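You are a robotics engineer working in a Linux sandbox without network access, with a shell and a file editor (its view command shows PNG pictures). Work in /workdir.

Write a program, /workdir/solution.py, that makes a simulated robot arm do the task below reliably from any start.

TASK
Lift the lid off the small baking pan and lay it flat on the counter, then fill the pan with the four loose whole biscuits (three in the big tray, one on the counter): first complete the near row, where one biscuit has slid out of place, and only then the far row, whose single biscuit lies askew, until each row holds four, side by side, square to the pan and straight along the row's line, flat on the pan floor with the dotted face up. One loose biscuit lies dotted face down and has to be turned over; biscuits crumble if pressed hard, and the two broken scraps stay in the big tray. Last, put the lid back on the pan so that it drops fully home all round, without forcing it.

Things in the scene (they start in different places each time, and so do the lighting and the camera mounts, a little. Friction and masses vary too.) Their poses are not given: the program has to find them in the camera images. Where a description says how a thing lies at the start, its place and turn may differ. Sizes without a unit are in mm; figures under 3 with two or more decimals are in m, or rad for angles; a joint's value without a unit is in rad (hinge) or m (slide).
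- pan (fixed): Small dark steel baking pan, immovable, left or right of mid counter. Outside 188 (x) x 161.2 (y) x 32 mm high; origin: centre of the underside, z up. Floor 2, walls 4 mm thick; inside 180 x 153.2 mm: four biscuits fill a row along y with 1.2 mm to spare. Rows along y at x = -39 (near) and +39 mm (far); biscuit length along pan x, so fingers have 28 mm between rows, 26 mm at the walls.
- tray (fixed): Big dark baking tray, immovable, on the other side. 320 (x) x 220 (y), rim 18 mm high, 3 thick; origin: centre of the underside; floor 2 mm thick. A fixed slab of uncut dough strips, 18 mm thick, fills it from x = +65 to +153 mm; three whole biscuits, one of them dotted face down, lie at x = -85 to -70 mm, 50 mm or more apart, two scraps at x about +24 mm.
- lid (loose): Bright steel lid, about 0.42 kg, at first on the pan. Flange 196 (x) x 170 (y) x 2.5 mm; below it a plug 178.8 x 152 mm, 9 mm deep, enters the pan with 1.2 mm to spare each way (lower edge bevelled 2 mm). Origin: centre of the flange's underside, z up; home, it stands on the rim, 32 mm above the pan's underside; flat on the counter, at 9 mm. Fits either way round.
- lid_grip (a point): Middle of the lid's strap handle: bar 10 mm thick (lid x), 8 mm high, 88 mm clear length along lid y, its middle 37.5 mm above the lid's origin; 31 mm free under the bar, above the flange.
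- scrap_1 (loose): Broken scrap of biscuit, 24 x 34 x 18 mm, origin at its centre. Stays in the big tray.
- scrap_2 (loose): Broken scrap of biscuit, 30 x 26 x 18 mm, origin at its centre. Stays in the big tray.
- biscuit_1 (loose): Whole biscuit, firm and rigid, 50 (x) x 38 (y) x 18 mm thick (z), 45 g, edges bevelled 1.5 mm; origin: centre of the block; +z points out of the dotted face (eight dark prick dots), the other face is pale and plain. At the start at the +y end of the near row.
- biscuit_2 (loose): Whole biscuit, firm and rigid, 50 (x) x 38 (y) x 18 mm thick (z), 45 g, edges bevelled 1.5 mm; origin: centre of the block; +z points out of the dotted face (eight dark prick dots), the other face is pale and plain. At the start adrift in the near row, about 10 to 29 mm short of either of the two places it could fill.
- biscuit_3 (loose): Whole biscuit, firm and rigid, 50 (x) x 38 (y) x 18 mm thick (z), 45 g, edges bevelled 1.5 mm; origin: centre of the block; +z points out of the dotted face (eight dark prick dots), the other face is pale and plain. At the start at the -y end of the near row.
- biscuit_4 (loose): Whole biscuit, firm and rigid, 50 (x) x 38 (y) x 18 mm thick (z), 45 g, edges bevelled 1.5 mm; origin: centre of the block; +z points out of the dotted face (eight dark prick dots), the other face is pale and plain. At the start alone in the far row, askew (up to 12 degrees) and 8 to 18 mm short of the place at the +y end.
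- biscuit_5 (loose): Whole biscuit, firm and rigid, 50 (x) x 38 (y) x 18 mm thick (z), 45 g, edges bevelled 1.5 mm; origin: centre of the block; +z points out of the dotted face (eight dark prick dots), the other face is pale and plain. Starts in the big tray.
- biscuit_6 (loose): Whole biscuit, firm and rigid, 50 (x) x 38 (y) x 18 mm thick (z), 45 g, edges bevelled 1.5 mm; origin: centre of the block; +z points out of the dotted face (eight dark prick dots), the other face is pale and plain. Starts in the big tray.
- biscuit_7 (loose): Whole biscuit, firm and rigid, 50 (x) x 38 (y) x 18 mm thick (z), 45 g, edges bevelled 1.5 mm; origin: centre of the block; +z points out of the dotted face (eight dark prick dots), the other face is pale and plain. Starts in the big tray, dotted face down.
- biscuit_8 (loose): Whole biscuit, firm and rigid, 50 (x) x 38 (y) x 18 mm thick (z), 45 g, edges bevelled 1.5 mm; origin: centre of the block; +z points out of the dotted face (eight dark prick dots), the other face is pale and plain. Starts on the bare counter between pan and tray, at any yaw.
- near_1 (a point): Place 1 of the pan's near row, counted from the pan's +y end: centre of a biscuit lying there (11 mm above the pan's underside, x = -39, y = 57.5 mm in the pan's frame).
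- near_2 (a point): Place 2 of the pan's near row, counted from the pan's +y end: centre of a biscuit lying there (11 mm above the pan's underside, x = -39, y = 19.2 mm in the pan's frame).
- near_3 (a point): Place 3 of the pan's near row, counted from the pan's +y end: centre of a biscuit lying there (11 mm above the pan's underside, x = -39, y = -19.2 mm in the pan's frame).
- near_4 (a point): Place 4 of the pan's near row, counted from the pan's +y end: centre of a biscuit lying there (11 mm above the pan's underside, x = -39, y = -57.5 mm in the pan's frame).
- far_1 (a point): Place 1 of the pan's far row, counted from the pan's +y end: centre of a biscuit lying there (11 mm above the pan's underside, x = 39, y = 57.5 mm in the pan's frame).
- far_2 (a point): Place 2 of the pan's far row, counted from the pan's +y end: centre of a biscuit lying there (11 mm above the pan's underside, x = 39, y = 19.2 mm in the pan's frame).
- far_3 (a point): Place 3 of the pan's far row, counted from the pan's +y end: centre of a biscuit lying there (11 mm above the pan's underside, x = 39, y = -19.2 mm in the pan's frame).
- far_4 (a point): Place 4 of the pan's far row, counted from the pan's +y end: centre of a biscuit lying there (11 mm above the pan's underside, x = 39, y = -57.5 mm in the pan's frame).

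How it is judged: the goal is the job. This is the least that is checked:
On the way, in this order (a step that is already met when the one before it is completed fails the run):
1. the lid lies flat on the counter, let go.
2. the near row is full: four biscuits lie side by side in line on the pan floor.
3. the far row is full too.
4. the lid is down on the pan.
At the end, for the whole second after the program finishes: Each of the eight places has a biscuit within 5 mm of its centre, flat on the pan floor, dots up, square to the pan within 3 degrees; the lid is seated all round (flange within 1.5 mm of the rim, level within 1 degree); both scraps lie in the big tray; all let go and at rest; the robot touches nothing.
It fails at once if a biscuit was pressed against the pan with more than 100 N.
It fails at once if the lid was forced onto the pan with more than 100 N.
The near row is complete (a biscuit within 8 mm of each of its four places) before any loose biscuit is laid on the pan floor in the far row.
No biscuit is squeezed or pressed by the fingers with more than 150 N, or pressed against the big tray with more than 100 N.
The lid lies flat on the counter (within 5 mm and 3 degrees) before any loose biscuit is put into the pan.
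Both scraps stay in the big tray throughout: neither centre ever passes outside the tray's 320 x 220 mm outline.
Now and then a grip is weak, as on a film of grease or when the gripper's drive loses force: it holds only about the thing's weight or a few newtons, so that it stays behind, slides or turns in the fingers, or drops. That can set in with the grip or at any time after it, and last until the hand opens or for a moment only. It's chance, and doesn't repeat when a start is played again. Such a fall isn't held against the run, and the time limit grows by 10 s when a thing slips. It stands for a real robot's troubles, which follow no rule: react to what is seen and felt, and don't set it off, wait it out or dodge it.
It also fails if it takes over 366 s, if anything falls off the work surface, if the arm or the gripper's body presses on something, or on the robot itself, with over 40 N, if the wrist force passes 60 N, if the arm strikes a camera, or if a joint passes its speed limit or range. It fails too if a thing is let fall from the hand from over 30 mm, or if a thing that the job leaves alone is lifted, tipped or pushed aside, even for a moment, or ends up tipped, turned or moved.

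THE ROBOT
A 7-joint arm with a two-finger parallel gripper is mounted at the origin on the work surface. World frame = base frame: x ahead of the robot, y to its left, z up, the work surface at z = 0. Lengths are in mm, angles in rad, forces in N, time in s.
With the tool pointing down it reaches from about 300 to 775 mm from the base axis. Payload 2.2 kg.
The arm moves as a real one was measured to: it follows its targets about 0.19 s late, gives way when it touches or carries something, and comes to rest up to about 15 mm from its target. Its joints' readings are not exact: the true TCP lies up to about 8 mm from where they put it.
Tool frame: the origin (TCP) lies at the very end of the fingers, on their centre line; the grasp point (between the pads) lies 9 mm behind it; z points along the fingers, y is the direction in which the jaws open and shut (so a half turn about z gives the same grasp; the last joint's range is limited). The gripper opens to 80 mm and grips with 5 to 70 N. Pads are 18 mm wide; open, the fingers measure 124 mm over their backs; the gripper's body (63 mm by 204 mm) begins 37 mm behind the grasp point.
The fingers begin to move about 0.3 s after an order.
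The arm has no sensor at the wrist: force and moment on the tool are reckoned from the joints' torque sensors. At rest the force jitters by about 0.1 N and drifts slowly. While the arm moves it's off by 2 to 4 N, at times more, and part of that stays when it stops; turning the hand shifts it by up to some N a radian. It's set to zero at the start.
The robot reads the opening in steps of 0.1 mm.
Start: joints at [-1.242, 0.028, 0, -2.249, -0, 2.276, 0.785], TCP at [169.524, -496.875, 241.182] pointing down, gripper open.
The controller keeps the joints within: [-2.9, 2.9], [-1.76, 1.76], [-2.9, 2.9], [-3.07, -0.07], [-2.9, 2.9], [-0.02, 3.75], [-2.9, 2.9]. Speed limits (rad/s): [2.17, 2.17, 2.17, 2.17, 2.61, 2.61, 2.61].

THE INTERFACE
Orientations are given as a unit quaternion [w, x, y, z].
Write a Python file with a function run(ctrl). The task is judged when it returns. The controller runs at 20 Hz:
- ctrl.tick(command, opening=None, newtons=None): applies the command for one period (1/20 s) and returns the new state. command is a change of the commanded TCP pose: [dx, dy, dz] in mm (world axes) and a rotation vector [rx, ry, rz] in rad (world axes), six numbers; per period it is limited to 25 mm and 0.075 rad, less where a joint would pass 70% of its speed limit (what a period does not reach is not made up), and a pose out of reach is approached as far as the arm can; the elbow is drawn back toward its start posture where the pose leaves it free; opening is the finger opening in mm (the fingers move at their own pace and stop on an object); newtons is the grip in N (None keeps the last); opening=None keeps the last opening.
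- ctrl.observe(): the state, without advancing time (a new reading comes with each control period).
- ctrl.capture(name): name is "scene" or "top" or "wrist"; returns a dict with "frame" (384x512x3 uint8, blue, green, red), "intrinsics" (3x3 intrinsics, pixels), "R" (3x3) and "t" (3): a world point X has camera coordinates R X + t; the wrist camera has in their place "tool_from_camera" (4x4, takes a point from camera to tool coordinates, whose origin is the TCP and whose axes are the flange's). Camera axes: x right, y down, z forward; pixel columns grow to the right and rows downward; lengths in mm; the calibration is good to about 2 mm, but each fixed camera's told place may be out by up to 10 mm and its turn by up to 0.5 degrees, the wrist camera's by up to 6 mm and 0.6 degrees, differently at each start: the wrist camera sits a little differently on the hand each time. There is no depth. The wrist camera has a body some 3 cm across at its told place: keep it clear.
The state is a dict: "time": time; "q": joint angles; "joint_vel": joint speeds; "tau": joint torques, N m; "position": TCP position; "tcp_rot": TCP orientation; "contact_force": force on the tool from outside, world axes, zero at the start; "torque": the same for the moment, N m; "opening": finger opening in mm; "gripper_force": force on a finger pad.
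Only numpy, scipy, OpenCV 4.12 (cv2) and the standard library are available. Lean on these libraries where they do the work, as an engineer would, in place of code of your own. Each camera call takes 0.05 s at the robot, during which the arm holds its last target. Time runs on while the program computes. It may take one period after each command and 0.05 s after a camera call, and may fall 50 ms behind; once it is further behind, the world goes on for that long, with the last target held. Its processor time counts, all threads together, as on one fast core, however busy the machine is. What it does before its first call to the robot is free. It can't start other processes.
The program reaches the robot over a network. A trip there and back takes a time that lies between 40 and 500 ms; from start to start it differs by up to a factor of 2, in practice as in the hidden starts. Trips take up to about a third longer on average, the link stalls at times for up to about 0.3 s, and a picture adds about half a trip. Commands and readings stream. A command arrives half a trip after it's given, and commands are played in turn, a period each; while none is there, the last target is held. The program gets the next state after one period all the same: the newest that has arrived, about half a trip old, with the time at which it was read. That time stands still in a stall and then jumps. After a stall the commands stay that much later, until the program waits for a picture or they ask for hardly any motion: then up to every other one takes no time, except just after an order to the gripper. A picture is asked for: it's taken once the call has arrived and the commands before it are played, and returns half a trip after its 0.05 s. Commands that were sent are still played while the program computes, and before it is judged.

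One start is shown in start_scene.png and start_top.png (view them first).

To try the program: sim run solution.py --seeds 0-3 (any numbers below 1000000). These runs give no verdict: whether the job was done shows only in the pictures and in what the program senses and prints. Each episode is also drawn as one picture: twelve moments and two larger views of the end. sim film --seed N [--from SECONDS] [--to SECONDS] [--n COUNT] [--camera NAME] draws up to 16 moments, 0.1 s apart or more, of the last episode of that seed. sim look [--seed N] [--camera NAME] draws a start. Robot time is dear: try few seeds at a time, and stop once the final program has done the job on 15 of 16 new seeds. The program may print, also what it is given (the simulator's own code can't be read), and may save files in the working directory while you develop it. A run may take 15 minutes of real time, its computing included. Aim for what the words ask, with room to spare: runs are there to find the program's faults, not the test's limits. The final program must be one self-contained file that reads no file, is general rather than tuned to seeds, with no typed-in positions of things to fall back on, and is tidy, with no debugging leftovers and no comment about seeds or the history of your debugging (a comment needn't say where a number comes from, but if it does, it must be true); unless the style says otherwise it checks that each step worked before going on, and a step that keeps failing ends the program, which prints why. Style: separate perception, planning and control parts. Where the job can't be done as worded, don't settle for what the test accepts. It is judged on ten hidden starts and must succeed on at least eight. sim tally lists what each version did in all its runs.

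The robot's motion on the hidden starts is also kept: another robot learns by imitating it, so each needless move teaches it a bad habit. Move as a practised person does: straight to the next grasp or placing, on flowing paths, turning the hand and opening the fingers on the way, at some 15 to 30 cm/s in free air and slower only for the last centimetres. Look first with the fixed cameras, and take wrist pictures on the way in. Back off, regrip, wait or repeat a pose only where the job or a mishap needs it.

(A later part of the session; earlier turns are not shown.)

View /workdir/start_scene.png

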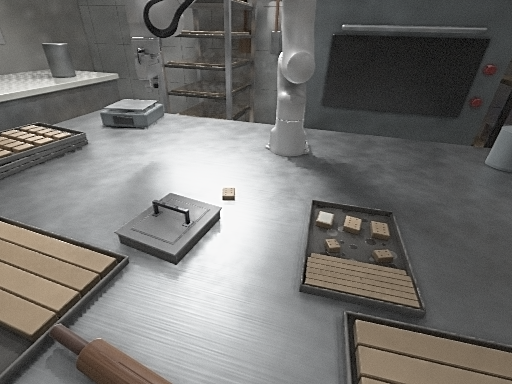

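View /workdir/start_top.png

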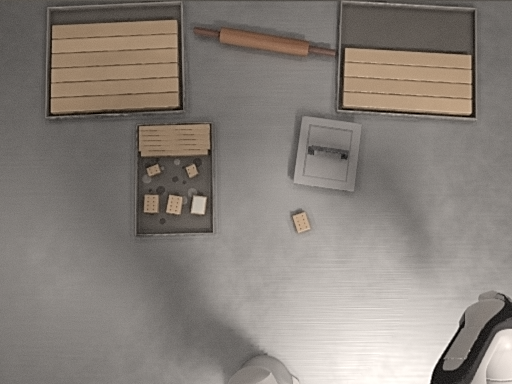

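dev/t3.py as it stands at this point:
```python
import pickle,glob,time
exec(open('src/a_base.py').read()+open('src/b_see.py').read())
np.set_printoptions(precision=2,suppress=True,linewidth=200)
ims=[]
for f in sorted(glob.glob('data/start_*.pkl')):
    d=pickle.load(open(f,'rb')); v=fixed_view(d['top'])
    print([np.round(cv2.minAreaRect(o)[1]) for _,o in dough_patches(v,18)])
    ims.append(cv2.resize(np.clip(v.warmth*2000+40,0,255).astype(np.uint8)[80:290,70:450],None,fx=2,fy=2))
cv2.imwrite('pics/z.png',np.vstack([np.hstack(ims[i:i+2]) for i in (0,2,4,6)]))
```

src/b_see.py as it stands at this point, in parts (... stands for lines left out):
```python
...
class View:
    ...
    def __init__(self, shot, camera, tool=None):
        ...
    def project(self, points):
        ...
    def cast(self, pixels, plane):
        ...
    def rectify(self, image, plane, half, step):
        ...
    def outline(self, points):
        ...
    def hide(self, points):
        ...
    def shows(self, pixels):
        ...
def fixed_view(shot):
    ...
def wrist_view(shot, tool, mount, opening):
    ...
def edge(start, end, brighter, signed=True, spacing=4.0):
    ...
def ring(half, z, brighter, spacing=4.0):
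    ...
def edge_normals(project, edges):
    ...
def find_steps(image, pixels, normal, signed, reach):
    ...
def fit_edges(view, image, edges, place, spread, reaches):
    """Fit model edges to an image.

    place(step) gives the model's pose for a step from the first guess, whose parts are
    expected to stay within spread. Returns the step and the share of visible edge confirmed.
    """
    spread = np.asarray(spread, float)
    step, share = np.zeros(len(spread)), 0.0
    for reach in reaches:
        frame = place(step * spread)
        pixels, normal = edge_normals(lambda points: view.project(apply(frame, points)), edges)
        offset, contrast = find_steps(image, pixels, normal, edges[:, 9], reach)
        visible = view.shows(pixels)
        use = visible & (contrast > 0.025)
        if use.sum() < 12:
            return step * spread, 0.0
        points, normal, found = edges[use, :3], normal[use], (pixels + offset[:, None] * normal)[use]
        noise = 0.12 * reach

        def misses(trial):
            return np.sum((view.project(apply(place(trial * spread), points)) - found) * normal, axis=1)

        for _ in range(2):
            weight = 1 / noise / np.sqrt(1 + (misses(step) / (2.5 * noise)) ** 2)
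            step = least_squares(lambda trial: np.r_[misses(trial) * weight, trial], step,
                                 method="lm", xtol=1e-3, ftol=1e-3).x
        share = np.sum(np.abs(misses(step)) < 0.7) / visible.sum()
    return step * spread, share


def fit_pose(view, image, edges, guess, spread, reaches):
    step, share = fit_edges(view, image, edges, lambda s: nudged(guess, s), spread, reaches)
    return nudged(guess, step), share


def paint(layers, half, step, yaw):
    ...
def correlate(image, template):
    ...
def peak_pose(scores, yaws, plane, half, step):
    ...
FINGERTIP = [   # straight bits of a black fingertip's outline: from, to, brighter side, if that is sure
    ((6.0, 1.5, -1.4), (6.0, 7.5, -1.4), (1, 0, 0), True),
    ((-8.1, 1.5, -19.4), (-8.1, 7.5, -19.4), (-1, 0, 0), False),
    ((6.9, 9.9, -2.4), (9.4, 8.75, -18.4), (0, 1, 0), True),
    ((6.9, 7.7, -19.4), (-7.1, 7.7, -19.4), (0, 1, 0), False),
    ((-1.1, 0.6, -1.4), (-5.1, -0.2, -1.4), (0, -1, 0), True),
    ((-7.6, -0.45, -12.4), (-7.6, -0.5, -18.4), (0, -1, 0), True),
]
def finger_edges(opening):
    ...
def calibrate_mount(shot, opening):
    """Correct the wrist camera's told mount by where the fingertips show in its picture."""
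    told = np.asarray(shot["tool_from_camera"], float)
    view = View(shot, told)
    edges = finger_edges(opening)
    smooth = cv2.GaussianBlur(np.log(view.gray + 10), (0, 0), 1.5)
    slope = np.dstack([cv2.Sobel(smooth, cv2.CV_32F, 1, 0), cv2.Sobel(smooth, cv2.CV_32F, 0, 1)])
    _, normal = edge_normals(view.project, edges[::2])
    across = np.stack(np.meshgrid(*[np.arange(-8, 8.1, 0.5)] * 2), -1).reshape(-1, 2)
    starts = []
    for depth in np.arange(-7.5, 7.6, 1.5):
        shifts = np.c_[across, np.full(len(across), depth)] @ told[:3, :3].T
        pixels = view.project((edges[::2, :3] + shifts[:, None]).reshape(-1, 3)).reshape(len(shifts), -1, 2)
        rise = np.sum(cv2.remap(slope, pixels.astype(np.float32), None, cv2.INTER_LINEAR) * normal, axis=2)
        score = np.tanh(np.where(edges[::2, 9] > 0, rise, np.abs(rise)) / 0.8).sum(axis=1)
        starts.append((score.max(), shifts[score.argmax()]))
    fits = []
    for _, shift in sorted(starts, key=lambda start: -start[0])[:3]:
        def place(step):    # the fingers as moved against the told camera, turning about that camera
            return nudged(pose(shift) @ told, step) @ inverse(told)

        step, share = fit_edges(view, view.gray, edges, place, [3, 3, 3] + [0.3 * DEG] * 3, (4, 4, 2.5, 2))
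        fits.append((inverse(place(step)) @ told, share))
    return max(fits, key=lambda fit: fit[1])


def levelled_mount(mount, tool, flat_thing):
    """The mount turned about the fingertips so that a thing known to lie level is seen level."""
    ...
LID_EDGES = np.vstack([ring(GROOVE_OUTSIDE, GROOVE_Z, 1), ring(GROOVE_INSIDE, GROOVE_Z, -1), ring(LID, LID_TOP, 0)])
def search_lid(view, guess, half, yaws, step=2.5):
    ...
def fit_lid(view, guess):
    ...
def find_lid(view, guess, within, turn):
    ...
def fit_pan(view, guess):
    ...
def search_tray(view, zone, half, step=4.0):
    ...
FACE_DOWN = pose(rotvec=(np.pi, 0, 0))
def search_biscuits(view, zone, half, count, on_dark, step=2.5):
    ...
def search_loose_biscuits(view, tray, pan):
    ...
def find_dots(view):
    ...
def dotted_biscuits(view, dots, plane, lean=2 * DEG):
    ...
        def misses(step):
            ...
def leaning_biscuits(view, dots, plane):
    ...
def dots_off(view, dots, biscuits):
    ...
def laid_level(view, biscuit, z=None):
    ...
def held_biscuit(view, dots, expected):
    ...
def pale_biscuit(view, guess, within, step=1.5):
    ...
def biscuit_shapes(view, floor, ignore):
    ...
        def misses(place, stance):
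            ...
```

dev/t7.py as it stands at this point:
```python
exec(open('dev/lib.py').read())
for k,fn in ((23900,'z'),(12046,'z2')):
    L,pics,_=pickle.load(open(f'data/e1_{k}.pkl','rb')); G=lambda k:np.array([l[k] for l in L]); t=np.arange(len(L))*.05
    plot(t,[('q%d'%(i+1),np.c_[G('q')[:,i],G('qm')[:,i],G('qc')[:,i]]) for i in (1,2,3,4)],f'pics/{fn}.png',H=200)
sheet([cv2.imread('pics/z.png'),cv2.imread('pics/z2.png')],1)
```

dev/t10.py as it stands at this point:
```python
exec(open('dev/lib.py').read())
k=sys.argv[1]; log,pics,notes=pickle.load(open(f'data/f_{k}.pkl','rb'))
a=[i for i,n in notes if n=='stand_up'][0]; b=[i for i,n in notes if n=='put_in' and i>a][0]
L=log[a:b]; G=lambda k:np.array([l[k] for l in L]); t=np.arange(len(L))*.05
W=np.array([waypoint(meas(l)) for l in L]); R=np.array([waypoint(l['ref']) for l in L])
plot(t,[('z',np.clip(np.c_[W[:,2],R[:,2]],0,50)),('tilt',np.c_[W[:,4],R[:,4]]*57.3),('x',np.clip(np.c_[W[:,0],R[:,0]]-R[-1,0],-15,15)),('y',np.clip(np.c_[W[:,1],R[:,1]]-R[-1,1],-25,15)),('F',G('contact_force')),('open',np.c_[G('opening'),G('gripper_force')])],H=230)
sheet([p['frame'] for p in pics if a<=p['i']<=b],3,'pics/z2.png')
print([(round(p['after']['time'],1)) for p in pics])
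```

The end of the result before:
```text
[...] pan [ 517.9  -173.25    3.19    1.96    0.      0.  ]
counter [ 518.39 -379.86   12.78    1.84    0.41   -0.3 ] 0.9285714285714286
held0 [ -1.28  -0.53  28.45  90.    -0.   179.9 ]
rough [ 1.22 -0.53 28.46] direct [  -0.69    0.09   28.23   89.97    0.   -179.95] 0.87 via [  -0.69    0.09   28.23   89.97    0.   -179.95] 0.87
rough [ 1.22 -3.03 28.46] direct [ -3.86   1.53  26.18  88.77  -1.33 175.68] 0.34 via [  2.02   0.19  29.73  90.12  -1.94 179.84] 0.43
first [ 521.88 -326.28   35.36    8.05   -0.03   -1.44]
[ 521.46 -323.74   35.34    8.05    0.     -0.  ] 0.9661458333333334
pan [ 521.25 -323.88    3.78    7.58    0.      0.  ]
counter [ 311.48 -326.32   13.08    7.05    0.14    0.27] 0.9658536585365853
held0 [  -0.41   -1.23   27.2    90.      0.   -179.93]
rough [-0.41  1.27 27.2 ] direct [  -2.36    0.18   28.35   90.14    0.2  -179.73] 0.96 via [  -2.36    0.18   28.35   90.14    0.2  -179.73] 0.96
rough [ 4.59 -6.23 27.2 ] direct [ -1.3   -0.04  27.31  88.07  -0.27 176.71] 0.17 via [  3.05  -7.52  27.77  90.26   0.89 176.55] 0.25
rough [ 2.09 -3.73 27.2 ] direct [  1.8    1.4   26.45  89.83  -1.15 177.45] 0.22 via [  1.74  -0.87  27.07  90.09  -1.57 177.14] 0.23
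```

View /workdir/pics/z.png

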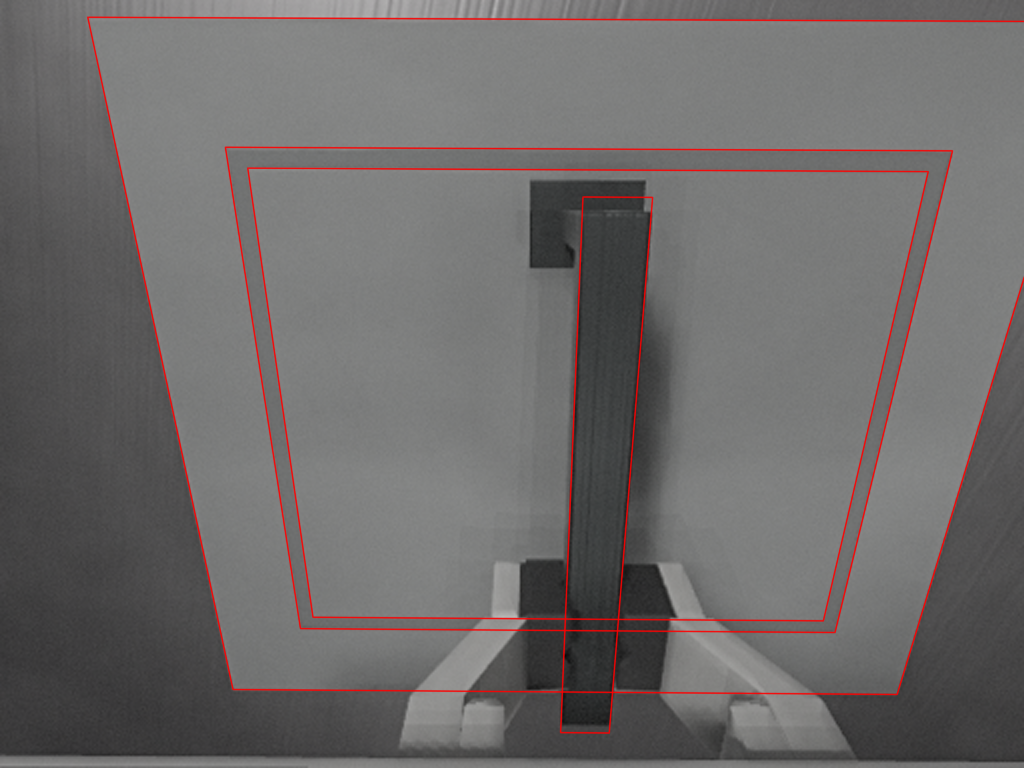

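```bash
cd /workdir && cat > dev/p1.py <<'E'
exec(open('dev/ed.py').read())
sub('src/b_see.py',
("""Returns the step and the share of visible edge confirmed.""","""Returns the step, and for each edge point 1 if the picture
    confirms it, 0 if not, and NaN if it is hidden."""),
("""    step, share = np.zeros(len(spread)), 0.0
""","""    step = np.zeros(len(spread))
"""),
("""        if use.sum() < 12:
            return step * spread, 0.0
""","""        confirmed = np.where(visible, 0.0, np.nan)
        if use.sum() < 12:
            break
"""),
("""        share = np.sum(np.abs(misses(step)) < 0.7) / visible.sum()
    return step * spread, share
""","""        confirmed[use] = np.abs(misses(step)) < 0.7
    return step * spread, confirmed


def share_of(confirmed):
    return np.nansum(confirmed) / max(np.isfinite(confirmed).sum(), 8)
"""),
("""    step, share = fit_edges(view, image, edges, lambda s: nudged(guess, s), spread, reaches)
    return nudged(guess, step), share
""",'''    """The fitted pose of a rectangular model, and the share of edge confirmed in its worse direction."""
    step, confirmed = fit_edges(view, image, edges, lambda s: nudged(guess, s), spread, reaches)
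    along_x = np.abs(edges[:, 3]) > 0.5
    return nudged(guess, step), min(share_of(confirmed[along_x]), share_of(confirmed[~along_x]))
'''),
("""        step, share = fit_edges(view, view.gray, edges, place, [3, 3, 3] + [0.3 * DEG] * 3, (4, 4, 2.5, 2))
        fits.append((inverse(place(step)) @ told, share))""","""        step, confirmed = fit_edges(view, view.gray, edges, place, [3, 3, 3] + [0.3 * DEG] * 3, (4, 4, 2.5, 2))
        fits.append((inverse(place(step)) @ told, share_of(confirmed)))"""))
E
python3 dev/p1.py
cat > dev/t22.py <<'E'
exec(open('dev/lib.py').read())
ims=[]
for k,idx in (('14193',3),('12700',3),('16084',-4),('23900',-4),('23900',-3)):
    log,pics,notes=pickle.load(open(f'data/f_{k}.pkl','rb'))
    mount,_=calibrate_mount(pics[1],80.0)
    def V(p,m): return wrist_view(p,meas(p['after']),m,p['after']['opening'])
    top=fixed_view(pics[0]); rough,_=search_lid(top, level(530,0,PAN_RIM), (180, 440), np.arange(-30, 30.1, 4) * DEG)
    v=V(pics[2],mount); lid=find_lid(v,rough,40,6*DEG); m=levelled_mount(mount,v.tool,lid)
    v=V(pics[idx],m); w=waypoint(v.tool); g=level(w[0],w[1],0,w[3]-np.pi/2)@level(0,10,w[2]-115)
    print(k,show(g))
    planes = [np.zeros(6)] + [(0, 0, z, 0, 0, 0) for z in (-14, 14)]
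    planes += [(0, 0, 0, 11 * DEG * np.cos(k), 11 * DEG * np.sin(k), 0) for k in np.arange(8) * np.pi / 4]
    for pl in planes:
        t=time.process_time(); r,s=search_lid(v,nudged(g,pl),(60,60),np.arange(-15,15.1,3)*DEG); t1=time.process_time(); f,sh=fit_lid(v,r)
        print('  ',round(s,2),show(r),show(f),round(sh,2),round(t1-t,2),round(time.process_time()-t1,2))
    ims.append(pics[idx]['frame'])
sheet(ims,3)
E
OMP_NUM_THREADS=1 python3 dev/t22.py
```

View /workdir/pics/z.png

```text
14193 [ 457.62 -292.44   31.78   14.1     0.      0.  ]
   1.18 [ 463.67 -285.76   31.78   14.1     0.      0.  ] [ 462.57 -285.69   35.1    13.71   -0.07    0.02] 0.96 0.05 0.02
   0.89 [ 473.38 -293.63   17.78   14.1     0.      0.  ] [ 480.38 -298.62    6.42   14.31   -1.22   -2.62] 0.24 0.05 0.02
   0.85 [ 462.46 -280.91   45.78   14.1     0.      0.  ] [ 462.57 -285.69   35.1    13.71   -0.07    0.02] 0.96 0.05 0.02
   0.98 [ 466.09 -295.37   30.82   14.1     0.     11.  ] [ 462.58 -285.69   35.1    13.71   -0.07    0.03] 0.96 0.05 0.02
   0.88 [ 462.99 -293.59   30.76    8.62    8.53    6.97] [ 462.57 -285.69   35.1    13.71   -0.07    0.03] 0.96 0.05 0.03
   0.83 [ 461.16 -286.39   30.82   11.04   10.98   -0.58] [ 462.57 -285.69   35.1    13.71   -0.07    0.03] 0.96 0.05 0.02
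   0.96 [ 463.59 -285.9    30.09   13.57    7.75   -7.83] [ 462.58 -285.69   35.1    13.71   -0.07    0.02] 0.96 0.05 0.02
   1.09 [ 463.1  -283.47   30.35   14.1     0.    -11.  ] [ 462.57 -285.69   35.1    13.71   -0.07    0.02] 0.96 0.05 0.02
   0.83 [ 461.25 -286.37   31.78   14.63   -7.75   -7.83] [ 462.57 -285.69   35.1    13.71   -0.07    0.02] 0.96 0.05 0.02
   0.67 [ 473.06 -283.4    35.12   20.21  -10.94   -1.16] [ 485.23 -280.24   36.26   13.69   -0.21    0.97] 0.19 0.05 0.02
   0.75 [ 461.18 -286.48   33.13   13.57   -7.75    7.83] [ 462.57 -285.69   35.1    13.71   -0.07    0.02] 0.96 0.05 0.02
12700 [460.82 475.87  12.11  -5.17   0.     0.  ]
   1.24 [461.04 478.36  12.11  -5.17   0.     0.  ] [461.5  478.05  12.72  -5.2   -0.15  -0.04] 0.93 0.06 0.03
   0.89 [471.44 510.05  -1.89  -5.17   0.     0.  ] [468.54 512.28   0.82  -6.03  -3.31  -1.5 ] 0.17 0.05 0.02
   0.86 [466.24 508.01  26.11  -5.17   0.     0.  ] [468.22 508.46  24.63  -5.39   0.23  -0.23] 0.3 0.06 0.02
   0.99 [463.69 507.64  18.31  -5.17   0.    11.  ] [463.86 504.55  12.62  -5.29  -0.26  -0.09] 0.26 0.06 0.03
   0.91 [463.53 478.14  12.11  -4.64   7.75   7.83] [461.5  478.05  12.73  -5.2   -0.14  -0.04] 0.93 0.05 0.03
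   0.79 [463.75 508.24  12.11  -5.17  11.     0.  ] [464.56 504.25  13.03  -5.25   1.23  -0.83] 0.19 0.06 0.03
   0.94 [463.48 478.09  11.44  -5.7    7.75  -7.83] [461.5  478.05  12.73  -5.2   -0.15  -0.04] 0.93 0.06 0.03
   1.1 [461.26 480.76  11.16  -5.17   0.   -11.  ] [461.5  478.05  12.73  -5.2   -0.15  -0.04] 0.93 0.06 0.02
   0.86 [461.06 478.34  11.77  -4.64  -7.75  -7.83] [461.5  478.05  12.73  -5.2   -0.16  -0.04] 0.93 0.05 0.03
   0.73 [473.52 507.36  14.02  -8.22 -10.98   0.58] [487.49 502.1   15.69  -5.59  -0.34   1.68] 0.24 0.05 0.03
   0.8 [461.02 478.34  12.45  -5.7   -7.75   7.83] [461.49 478.05  12.75  -5.2   -0.19  -0.03] 0.93 0.06 0.03
16084 [415.07 518.74  13.41   4.53   0.     0.  ]
   1.14 [415.07 518.74  13.41   4.53   0.     0.  ] [415.   519.23  12.85   4.12  -0.39   0.02] 0.95 0.05 0.02
   0.77 [417.57 518.94  -0.59   4.53   0.     0.  ] [415.01 519.23  12.85   4.12  -0.39   0.02] 0.95 0.05 0.02
   0.72 [432.84 547.74  27.41   4.53   0.     0.  ] [433.85 546.14  22.2    4.89  -2.25   3.28] 0.23 0.05 0.02
   0.91 [415.66 511.4   11.98   4.53   0.    11.  ] [414.93 519.2   13.13   4.2   -0.3    0.29] 0.87 0.05 0.02
   0.69 [409.97 520.78  14.42   5.06   7.75   7.83] [417.52 521.14  14.49   3.95  10.95   9.72] 0.29 0.05 0.02
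   0.69 [429.75 519.9   10.55  -1.59  10.94  -1.16] [415.01 519.23  12.85   4.12  -0.39   0.03] 0.95 0.05 0.02
   0.72 [414.86 521.21  13.08   3.99   7.75  -7.83] [415.01 519.23  12.85   4.12  -0.39   0.02] 0.95 0.05 0.03
   0.97 [414.88 521.19  12.94   4.53   0.   -11.  ] [415.01 519.23  12.85   4.12  -0.39   0.02] 0.95 0.05 0.02
   0.76 [414.9  521.21  13.08   5.06  -7.75  -7.83] [415.   519.23  12.85   4.12  -0.39   0.02] 0.95 0.05 0.02
   0.68 [422.22 521.82  14.84   4.53 -11.    -0.  ] [437.62 520.84  10.11   4.17   1.01  -1.95] 0.23 0.05 0.02
   0.71 [415.07 518.74  13.41   3.99  -7.75   7.83] [415.   519.23  12.85   4.12  -0.39   0.02] 0.95 0.05 0.02
23900 [498.5  151.15 -24.65  -3.32   0.     0.  ]
   0.72 [504.83 130.75 -24.65  -3.32   0.     0.  ] [497.05 136.03  -5.53  -4.93  13.84   5.96] 0.2 0.05 0.02
   0.72 [504.68 128.25 -38.65  -3.32   0.     0.  ] [493.79 137.5  -16.35  -3.87   2.83  13.86] 0.04 0.05 0.02
   0.64 [504.97 133.24 -10.65  -3.32   0.     0.  ] [493.86 136.08   2.82  -0.9  -11.74   4.47] 0.09 0.05 0.02
   0.75 [504.99 133.56 -27.99  -3.32   0.    11.  ] [492.5  138.98  -9.67  -5.11   5.13  16.97] 0.06 0.05 0.02
   0.74 [502.12 131.13 -28.02  -5.79   8.15   7.41] [500.82 136.82  -8.3   -6.7   15.39  13.54] 0.14 0.05 0.02
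   0.71 [499.79 131.04 -25.13  -6.38  10.98  -0.58] [494.86 134.14 -15.06  -4.39  10.2    2.84] 0.2 0.05 0.02
   0.69 [499.89 128.71 -21.95  -3.85   7.75  -7.83] [487.28 131.65 -10.82  -2.81  -2.8   -0.96] 0.2 0.05 0.02
   0.72 [504.71 128.66 -20.36  -3.32   0.   -11.  ] [491.58 136.29   5.55  -0.57 -12.38   5.28] 0.13 0.05 0.03
   0.66 [509.54 130.77 -20.26  -2.79  -7.75  -7.83] [481.24 140.48  13.7   -0.26 -21.51  10.2 ] 0.19 0.05 0.02
   0.68 [509.59 130.47 -22.26  -0.26 -10.98  -0.58] [512.88 131.58 -17.08  -1.04  -4.84   3.26] 0.14 0.05 0.02
   0.71 [542.14 130.83 -20.94  -0.85  -8.15   7.41] [527.39 134.84  -7.22   0.93 -20.91  12.29] 0.15 0.05 0.02
23900 [498.35 151.62 -24.66  -3.28   0.     0.  ]
   0.72 [504.7  131.23 -24.66  -3.28   0.     0.  ] [506.2  140.65   7.4   -4.88  11.28  15.07] 0.04 0.05 0.02
   0.72 [504.56 128.73 -38.66  -3.28   0.     0.  ] [487.72 138.51 -12.75  -3.95  -3.42  15.36] 0.05 0.05 0.02
   0.65 [504.84 133.72 -10.66  -3.28   0.     0.  ] [495.4  136.06   0.85  -0.52 -11.22   5.08] 0.15 0.05 0.02
   0.75 [507.36 133.9  -28.    -3.28   0.    11.  ] [493.47 139.34 -10.57  -5.01   4.78  17.02] 0.05 0.05 0.02
   0.74 [501.99 131.61 -28.03  -5.75   8.15   7.41] [495.4  138.46  -9.61  -5.55   8.34  15.77] 0.07 0.06 0.02
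   0.71 [499.66 131.51 -25.13  -6.33  10.98  -0.58] [494.69 134.73 -15.77  -4.48  10.89   3.53] 0.22 0.05 0.02
   0.69 [499.76 129.19 -21.96  -3.81   7.75  -7.83] [487.6  133.45 -10.86  -4.    -2.35   1.19] 0.13 0.05 0.02
   0.71 [504.58 129.14 -20.36  -3.28   0.   -11.  ] [482.91 139.79  12.24   0.22 -19.51   9.94] 0.16 0.05 0.02
   0.66 [509.41 131.26 -20.27  -2.75  -7.75  -7.83] [501.99 135.12  -4.41  -2.19  -7.34   1.29] 0.17 0.05 0.02
   0.69 [511.91 130.81 -21.79  -0.22 -10.98  -0.58] [506.64 131.72 -19.93   1.2  -19.44   3.24] 0.05 0.05 0.02
   0.72 [542.01 131.34 -20.95  -0.81  -8.15   7.41] [526.91 135.51  -6.69   0.97 -20.71  12.32] 0.14 0.05 0.02
```

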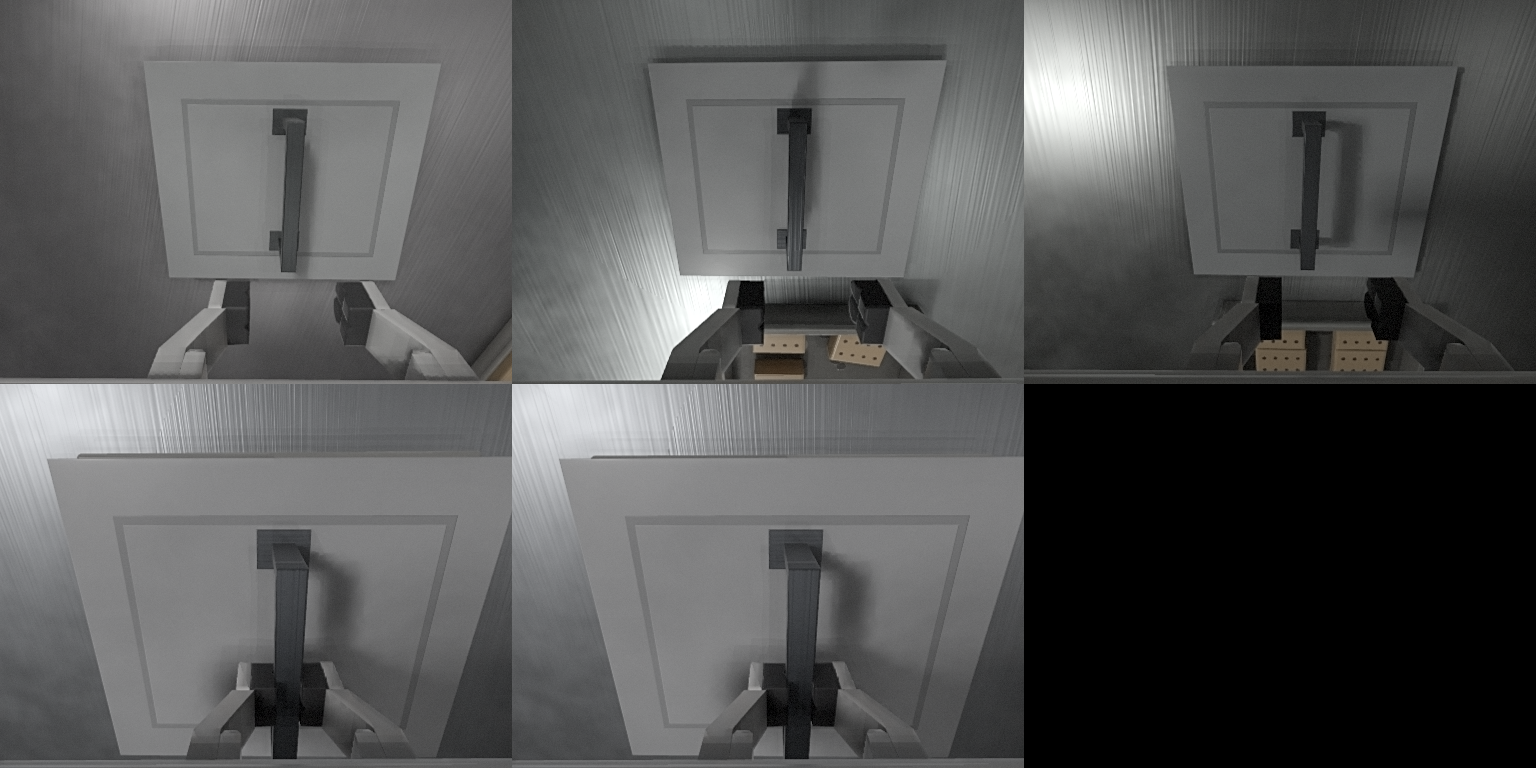

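```bash
cd /workdir && cat > dev/t23.py <<'E'
exec(open('dev/lib.py').read())
k=sys.argv[1]; log,pics,notes=pickle.load(open(f'data/f_{k}.pkl','rb'))
a,b=int(sys.argv[2]),int(sys.argv[3])
for i in range(a,b,int(sys.argv[4])):
    l=log[i]; print(i,round(l['time'],2),waypoint(meas(l))*[1,1,1,57,57,57],waypoint(l['ref'])[:3],np.array(l['contact_force']),l['opening'],round(l['gripper_force']),[n for j,n in notes if i<=j<i+int(sys.argv[4])],[('PIC',n) for n,p in enumerate(pics) if i<=p['i']<i+int(sys.argv[4])])
E
python3 dev/t23.py 14193 60 340 5; python3 dev/t23.py 14193 1900 1990 6;  python3 dev/t23.py 12700 130 200 2
```

```text
60 3.91 [ 431.21 -321.13  157.56   86.25    0.08    0.  ] [ 456.24 -304.65  148.29] [-2.73  4.97  1.96] 36.00999999999999 0 [] []
65 4.19 [ 455.61 -304.48  148.9   100.55    0.13   -0.  ] [ 459.92 -302.2   147.  ] [-1.12  5.85  1.46] 36.00999999999999 0 ['take_lid'] [('PIC', 2), ('PIC', 3)]
70 5.07 [ 460.16 -302.02  146.79  103.58    0.02    0.14] [ 460.07 -302.05  146.48] [-2.19  4.96  1.01] 36.00999999999999 0 [] []
75 5.31 [ 460.17 -302.01  146.6   103.59   -0.01    0.18] [ 460.52 -298.65  135.3 ] [-2.26  4.81  1.  ] 36.00999999999999 0 [] []
80 5.57 [ 461.15 -298.04  132.82  103.68    0.04   -0.03] [ 461.68 -289.95  105.57] [-2.42  5.72  2.54] 36.00999999999999 0 [] []
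85 5.8 [ 461.87 -289.27  103.52  103.24    0.17   -0.07] [ 462.25 -285.68   83.28] [-1.28  5.49  1.72] 36.00999999999999 0 [] []
90 6.05 [ 462.34 -284.49   82.09  103.22    0.13   -0.01] [ 462.28 -285.46   73.51] [-0.43  6.18  2.52] 36.00999999999999 0 [] []
95 6.29 [ 462.07 -284.72   73.51  103.23    0.04    0.06] [ 462.28 -285.46   71.93] [-1.13  6.18  3.13] 36.00999999999999 0 [] []
100 6.57 [ 462.55 -285.17   72.17  103.25   -0.02    0.09] [ 462.28 -285.46   71.93] [-1.93  6.54  3.29] 29.119999999999997 0 [] []
105 6.79 [ 462.67 -285.09   72.17  103.14    0.01    0.05] [ 462.28 -285.46   71.93] [-1.9   6.76  3.3 ] 9.359999999999998 55 [] []
110 7.04 [ 462.67 -285.1    72.12  103.27    0.07    0.02] [ 462.28 -285.46   72.28] [-3.73  7.69  6.95] 9.359999999999998 55 [] []
115 7.31 [ 462.74 -285.15   72.28  103.28    0.07    0.01] [ 462.21 -285.96   79.94] [-1.76  6.37 -0.13] 9.359999999999998 55 [] []
120 7.56 [ 463.06 -286.04   79.3   103.3     0.06    0.01] [ 459.47 -305.     95.77] [-0.85  7.73 -3.69] 9.359999999999998 55 [] []
125 7.78 [ 459.97 -299.42   94.16  103.4     0.02    0.14] [ 451.67 -359.25   99.92] [-0.95  8.09 -3.74] 9.359999999999998 55 [] []
130 8.06 [ 453.32 -359.23  104.03  103.36   -0.09    0.06] [ 442.78 -421.11   99.93] [-0.47  8.16 -2.94] 9.359999999999998 55 [] []
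135 8.31 [ 445.26 -424.29  107.16  103.27   -0.32   -0.06] [ 434.37 -479.58   97.86] [ 0.81  6.97 -0.46] 23.4 0 [] []
140 8.55 [ 437.13 -480.57  107.35  103.23   -0.37   -0.08] [ 430.29 -507.98   78.32] [-1.43  5.58  1.28] 19.889999999999997 0 [] []
145 8.81 [ 431.33 -508.63   86.62  103.22    0.02    0.08] [ 429.97 -510.19   55.77] [-0.88  5.54  0.75] 1.43 0 ['recover_lid'] []
150 9.06 [ 430.66 -509.75   62.18  103.28    0.      0.  ] [ 429.96 -510.28   61.76] [-0.67  6.87  2.82] 1.0399999999999998 0 [] []
155 9.31 [ 429.67 -508.51   53.44  103.3     0.21    0.08] [ 429.96 -510.28   70.92] [-0.28  4.82  1.77] 1.0399999999999998 0 [] []
160 9.56 [ 430.76 -510.12   69.64  103.3     0.13    0.09] [ 430.26 -510.39   83.12] [-1.2   5.68 -0.01] 15.079999999999998 0 [] []
165 9.81 [ 431.42 -510.35   86.1   103.31    0.13    0.12] [ 433.5  -511.51  114.88] [-1.21  6.17 -0.67] 35.23 0 [] []
170 10.06 [ 433.53 -510.25  115.02  103.36    0.18    0.13] [ 435.75 -512.28  127.26] [-1.17  5.06 -0.71] 36.00999999999999 0 [] [('PIC', 4)]
175 11.35 [ 436.29 -511.21  128.23  103.23    0.16    0.1 ] [ 436.33 -511.2   128.33] [-2.47  6.13 -0.65] 36.00999999999999 0 [] []
180 11.62 [ 436.29 -511.21  128.27  103.23    0.17    0.1 ] [ 436.23 -511.41  142.57] [-2.37  6.1  -0.77] 36.00999999999999 0 [] []
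185 11.86 [ 436.18 -511.63  145.8   103.2     0.32    0.24] [ 435.91 -512.05  185.72] [-1.04  5.99 -1.24] 36.00999999999999 0 [] []
190 12.1 [ 436.51 -512.45  189.28  103.15    0.14    0.14] [ 435.79 -512.29  202.18] [-1.2   4.42  0.23] 36.00999999999999 0 ['take_lid'] [('PIC', 5)]
195 14.63 [ 435.75 -511.86  203.62  103.24    0.16    0.08] [ 435.78 -511.84  203.59] [-1.54  5.07  0.51] 36.00999999999999 0 [] []
200 14.88 [ 435.74 -511.81  203.61  103.24    0.17    0.07] [ 436.91 -507.44  197.42] [-1.77  4.98  0.49] 36.00999999999999 0 [] []
205 15.12 [ 435.35 -506.7   198.74  103.15    1.49    0.2 ] [ 441.3  -490.28  173.41] [-2.08  4.82  1.9 ] 36.00999999999999 0 [] []
210 15.38 [ 441.62 -486.15  171.09  103.15    6.18    0.37] [ 446.82 -468.74  143.28] [-1.74  5.33  1.52] 36.00999999999999 0 [] []
215 15.63 [ 447.36 -464.84  140.73  103.04   11.45    0.53] [ 452.33 -447.22  113.13] [-0.45  4.24  3.94] 36.00999999999999 0 [] []
220 15.88 [ 452.88 -443.56  110.98  102.95   16.67    0.69] [ 456.68 -430.25   86.45] [-0.14  6.    2.8 ] 36.00999999999999 0 [] []
225 16.13 [ 457.05 -427.84   85.29  102.93   20.48    0.78] [ 457.78 -425.98   70.2 ] [-0.76  5.09  3.02] 36.00999999999999 0 [] []
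230 16.38 [ 457.35 -424.06   70.83  102.94   21.55    0.93] [ 457.78 -425.95   63.85] [-0.56  6.11  4.07] 36.00999999999999 0 [] []
235 16.63 [ 457.96 -424.94   64.63  102.92   21.26    0.77] [ 457.78 -425.95   63.39] [0.5  6.39 3.54] 36.00999999999999 0 [] []
240 16.88 [ 458.   -425.01   64.22  102.92   21.24    0.76] [ 457.78 -425.95   63.39] [0.75 6.26 3.83] 21.06 0 [] []
245 17.12 [ 458.05 -425.03   64.25  102.92   21.23    0.75] [ 457.78 -425.95   63.39] [0.77 6.3  3.92] 9.359999999999998 55 [] []
250 17.38 [ 458.21 -425.2    64.44  102.93   21.21    0.74] [ 457.78 -425.95   65.05] [0.27 6.32 1.55] 9.359999999999998 55 [] []
255 17.64 [ 459.13 -426.24   65.63  102.96   21.04    0.64] [ 457.78 -425.95   74.63] [ 0.23  6.03 -1.33] 9.359999999999998 55 [] []
260 17.88 [ 459.71 -427.84   75.32  102.91   17.91    0.54] [ 457.61 -426.49   88.54] [-0.7   4.94 -2.88] 9.359999999999998 55 [] []
265 18.12 [ 459.85 -428.36   89.46  102.74    8.82    0.47] [ 451.38 -445.33   98.25] [-0.19  6.62 -3.18] 9.359999999999998 55 [] []
270 18.38 [ 452.27 -446.1    99.58  102.77    1.17    0.2 ] [ 436.38 -490.71   95.5 ] [-0.52  7.07 -1.51] 9.359999999999998 55 [] []
275 18.63 [ 437.66 -489.27   99.08  103.23   -0.3     0.06] [ 430.17 -509.48   71.81] [-2.42  5.79 -1.6 ] 9.359999999999998 55 [] []
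280 18.88 [ 428.92 -510.11   73.93  103.21    0.04    0.27] [ 430.   -510.     52.85] [-0.79  4.9  -2.1 ] 9.359999999999998 55 [] []
285 19.13 [ 428.37 -510.37   53.37  103.26   -0.02    0.25] [ 430.   -510.     46.96] [-0.82  5.95 -1.63] 9.359999999999998 55 [] []
290 19.37 [ 428.76 -510.84   51.49  103.28   -0.09    0.22] [ 430.   -510.     42.96] [-1.26  7.34  0.67] 9.359999999999998 55 [] []
295 19.62 [ 428.74 -510.8    51.38  103.28   -0.08    0.22] [ 430.   -510.     50.49] [-2.48  8.55  5.11] 9.359999999999998 55 ['survey'] []
300 19.89 [ 428.82 -510.29   51.3   103.31    0.01    0.25] [ 430. -510.   55.] [-0.15  5.92  1.61] 14.819999999999999 0 [] []
305 20.13 [ 430.68 -508.89   55.21  103.45    0.15    0.16] [ 430.74 -505.74   78.87] [-1.52  6.2  -0.44] 34.96999999999999 0 [] []
310 20.36 [ 431.96 -505.82   76.8   103.64    0.22    0.01] [ 437.5  -466.88   98.41] [-1.25  5.69 -0.75] 36.00999999999999 0 [] []
315 20.64 [ 439.16 -463.4   100.17  103.11    0.42    0.13] [ 449.13 -399.98  105.52] [-2.4   3.14  1.71] 36.00999999999999 0 [] []
320 20.89 [ 452.57 -394.51  106.15  103.19    0.21    0.08] [ 459.83 -338.45  111.17] [-1.66  5.44  0.76] 55.24999999999999 0 [] []
325 21.11 [ 461.39 -339.94  110.85  103.3     0.22    0.04] [ 463.95 -314.74  113.34] [-1.63  4.91  0.24] 57.98 0 [] []
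330 21.67 [ 464.51 -312.21  113.76  103.29    0.16    0.02] [ 464.5  -312.21  113.76] [-0.88  5.68 -0.54] 57.98 0 ['shift', 'pinch'] [('PIC', 6)]
335 21.92 [ 464.5  -312.21  113.76  103.29    0.16    0.02] [ 462.31 -311.17  109.96] [-0.75  5.82 -0.24] 57.98 0 [] []
1900 107.34 [ 505.39 -294.07   36.71  103.27   -0.25    0.11] [ 471.78 -310.12  103.99] [ 0.54  6.54 -0.36] 57.98 0 [] []
1906 107.64 [ 486.9  -303.91   86.74  103.21   -0.07    0.03] [ 463.96 -313.86  113.79] [-0.05  6.1  -0.48] 57.98 0 [] [('PIC', 28)]
1912 108.47 [ 463.36 -313.85  114.27  103.22    0.1     0.05] [ 463.08 -315.65  114.4 ] [-1.07  6.4   0.24] 57.98 0 [] []
1918 108.77 [ 461.71 -317.66  115.01  103.31    0.09    0.03] [ 456.63 -357.04  117.43] [-0.8   9.11  1.37] 57.98 0 [] []
1924 109.08 [ 455.58 -375.69  121.06  103.48    0.08    0.1 ] [ 443.99 -438.02  123.36] [0.43 7.5  0.91] 57.849999999999994 0 [] []
1930 109.36 [ 443.2  -452.7   125.11  103.29    0.12    0.17] [ 433.22 -507.03  128.42] [0.2  7.28 0.34] 36.919999999999995 0 [] []
1936 109.67 [ 432.68 -513.32  130.2   103.22    0.07    0.18] [ 430.92 -521.79  129.5 ] [-0.43  5.41  2.03] 36.00999999999999 0 ['take_lid'] [('PIC', 29)]
1942 110.6 [ 430.25 -521.59  130.2   103.3     0.11    0.21] [ 430.22 -521.45  129.23] [-1.06  5.68  1.46] 36.00999999999999 0 [] []
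1948 110.89 [ 429.9  -520.89  127.8   103.31    0.3     0.3 ] [ 429.27 -518.29  107.01] [-0.71  4.93  2.97] 36.00999999999999 0 [] []
1954 111.18 [ 429.68 -516.41   99.74  103.36    0.26    0.25] [ 427.89 -513.7    70.55] [-0.8   5.64  2.3 ] 36.00999999999999 0 [] []
1960 111.5 [ 427.92 -511.75   64.51  103.17    0.27    0.39] [ 427.68 -513.     53.32] [-0.38  6.84  2.37] 36.00999999999999 0 [] []
1966 111.8 [ 427.8  -511.33   52.48  103.17    0.25    0.42] [ 427.68 -513.     49.86] [-1.02  6.82  2.06] 36.00999999999999 0 [] []
1972 112.11 [ 428.15 -511.59   50.54  103.18    0.22    0.41] [ 427.68 -513.     49.86] [-1.21  6.29  1.76] 26.0 0 [] []
1978 112.41 [ 428.32 -511.59   50.57  103.17    0.21    0.4 ] [ 427.68 -513.     49.86] [-1.34  6.55  1.52] 9.359999999999998 55 ['seat_lid'] []
1984 112.69 [ 428.49 -511.78   50.79  103.18    0.18    0.38] [ 427.68 -513.     53.03] [-1.4   6.57 -1.2 ] 9.359999999999998 55 [] []
130 8.4 [471.99 269.85  71.66  84.54   0.02   0.01] [470.34 290.02  95.07] [-0.33 -6.11 -5.8 ] 9.359999999999998 55 [] []
132 8.5 [471.81 269.8   73.71  84.55   0.05  -0.  ] [469.31 309.    98.21] [ 0.53 -6.06 -6.28] 9.359999999999998 55 [] []
134 8.62 [470.9  270.99  79.68  84.5   -0.12   0.16] [468.04 332.36  99.16] [ 1.02 -7.77 -6.14] 9.359999999999998 55 [] []
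136 8.72 [469.85 277.04  86.9   84.72  -0.15   0.23] [466.69 357.22  99.22] [ 0.   -8.95 -6.94] 9.359999999999998 55 [] []
138 8.81 [470.08 287.69  92.31  84.59  -0.15   0.21] [465.33 382.18  99.22] [ 0.54 -7.76 -6.2 ] 9.359999999999998 55 [] []
140 8.84 [470.04 293.27  94.46  84.51  -0.16   0.16] [463.97 407.13  99.21] [ 1.23 -8.31 -5.19] 9.359999999999998 55 [] []
142 8.84 [470.04 293.27  94.46  84.51  -0.16   0.16] [462.65 431.42  98.8 ] [ 1.23 -8.31 -5.19] 9.359999999999998 55 [] []
144 9.12 [467.67 359.2   99.74  84.43  -0.01   0.04] [461.49 452.64  96.56] [ 1.28 -6.09 -4.44] 9.359999999999998 55 [] []
146 9.22 [466.08 383.69  98.4   84.5    0.     0.05] [460.65 468.03  90.81] [-0.3  -3.99 -5.81] 9.359999999999998 55 [] []
148 9.28 [465.12 395.33  97.02  84.61   0.05   0.04] [460.19 476.52  81.27] [-0.53 -4.66 -6.37] 9.359999999999998 55 [] []
150 9.41 [465.16 405.58  94.34  84.59  -0.06   0.13] [460.02 479.56  70.04] [-0.22 -6.91 -5.51] 9.359999999999998 55 [] []
152 9.52 [466.93 417.58  94.26  84.37  -0.2    0.2 ] [460.   480.    60.29] [ 0.27 -9.09 -6.47] 9.359999999999998 55 [] []
154 9.62 [467.21 437.79  94.85  84.31  -0.16   0.13] [460.   480.    53.87] [ 1.01 -8.54 -4.37] 9.359999999999998 55 [] []
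156 9.72 [465.08 457.51  92.65  84.4   -0.04   0.02] [460.   480.    50.29] [ 1.28 -6.09 -3.03] 9.359999999999998 55 [] []
158 9.81 [462.42 470.05  87.21  84.5    0.01  -0.04] [460.   480.    48.06] [-0.14 -4.98 -2.16] 9.359999999999998 55 [] []
160 9.91 [459.21 477.52  76.95  84.58  -0.29   0.13] [460.   480.    46.06] [ 0.81 -6.5  -2.99] 9.359999999999998 55 [] []
162 10.01 [458.34 479.82  65.63  84.59  -0.26   0.06] [460.   480.    44.06] [ 0.19 -6.61 -3.96] 9.359999999999998 55 [] []
164 10.12 [458.86 478.9   54.69  84.51  -0.22  -0.  ] [460.   480.    42.06] [ 0.31 -6.02 -4.6 ] 9.359999999999998 55 [] []
166 10.2 [459.42 477.9   50.12  84.43  -0.24   0.  ] [460.   480.    40.06] [ 0.72 -6.22 -4.14] 9.359999999999998 55 [] []
168 10.28 [460.   478.04  49.28  84.37  -0.16  -0.05] [459.9  479.4   41.56] [ 1.68 -5.36 -3.26] 9.359999999999998 55 [] []
170 10.41 [460.34 478.28  49.04  84.32  -0.12  -0.07] [459.69 478.2   46.55] [-0.03 -7.01 -0.36] 9.359999999999998 55 [] []
172 10.53 [460.33 478.26  49.01  84.36  -0.13  -0.08] [459.59 477.61  49.05] [-0.22 -7.13  0.69] 9.359999999999998 55 ['recover_lid'] []
174 10.62 [460.31 478.24  48.97  84.43  -0.11  -0.05] [459.59 477.61  49.05] [-0.63 -7.3   2.05] 9.359999999999998 55 [] []
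176 10.72 [460.31 478.24  48.91  84.45  -0.11  -0.03] [459.59 477.61  49.05] [-1.74 -8.64  4.75] 9.359999999999998 55 [] []
178 10.82 [460.31 478.23  48.85  84.45  -0.11  -0.02] [459.59 477.61  49.1 ] [ -3.11 -10.36   8.16] 9.359999999999998 55 [] []
180 10.91 [460.37 478.28  49.02  84.45  -0.11  -0.03] [459.59 477.61  50.03] [-0.72 -7.2   0.79] 9.359999999999998 55 [] []
182 11.03 [460.38 478.22  49.08  84.43  -0.13  -0.04] [459.59 477.61  53.55] [ 1.42 -4.9  -3.13] 9.359999999999998 55 [] []
184 11.12 [460.3  478.12  48.96  84.42  -0.15  -0.04] [459.59 477.61  61.05] [ 2.19 -4.06 -0.07] 9.359999999999998 55 [] []
186 11.19 [460.3  478.12  48.96  84.42  -0.16  -0.04] [459.58 477.41  72.72] [ 2.13 -3.97 -0.22] 9.359999999999998 55 [] []
188 11.3 [460.33 477.99  48.97  84.42  -0.17  -0.05] [459.48 476.32  87.6 ] [ 1.26 -5.5   0.52] 12.219999999999999 0 [] []
190 11.42 [460.76 477.17  49.22  84.42  -0.23  -0.09] [459.27 474.08 102.82] [ 0.73 -4.79  0.36] 22.619999999999997 0 [] []
192 11.52 [461.48 477.09  51.17  84.41  -0.16  -0.16] [459.02 471.31 115.24] [ 0.72 -5.73 -0.89] 32.37 0 [] []
194 11.62 [461.48 476.68  56.46  84.4   -0.26  -0.1 ] [458.82 469.02 123.  ] [ 0.31 -7.31 -2.22] 35.62 0 [] []
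196 11.71 [461.42 476.54  65.22  84.4   -0.32  -0.07] [458.71 467.87 126.18] [-1.35 -7.78 -2.98] 35.879999999999995 0 [] []
198 11.79 [461.44 476.31  76.2   84.4   -0.33  -0.07] [458.69 467.65 126.72] [-0.18 -6.03 -1.33] 36.00999999999999 0 [] []
```

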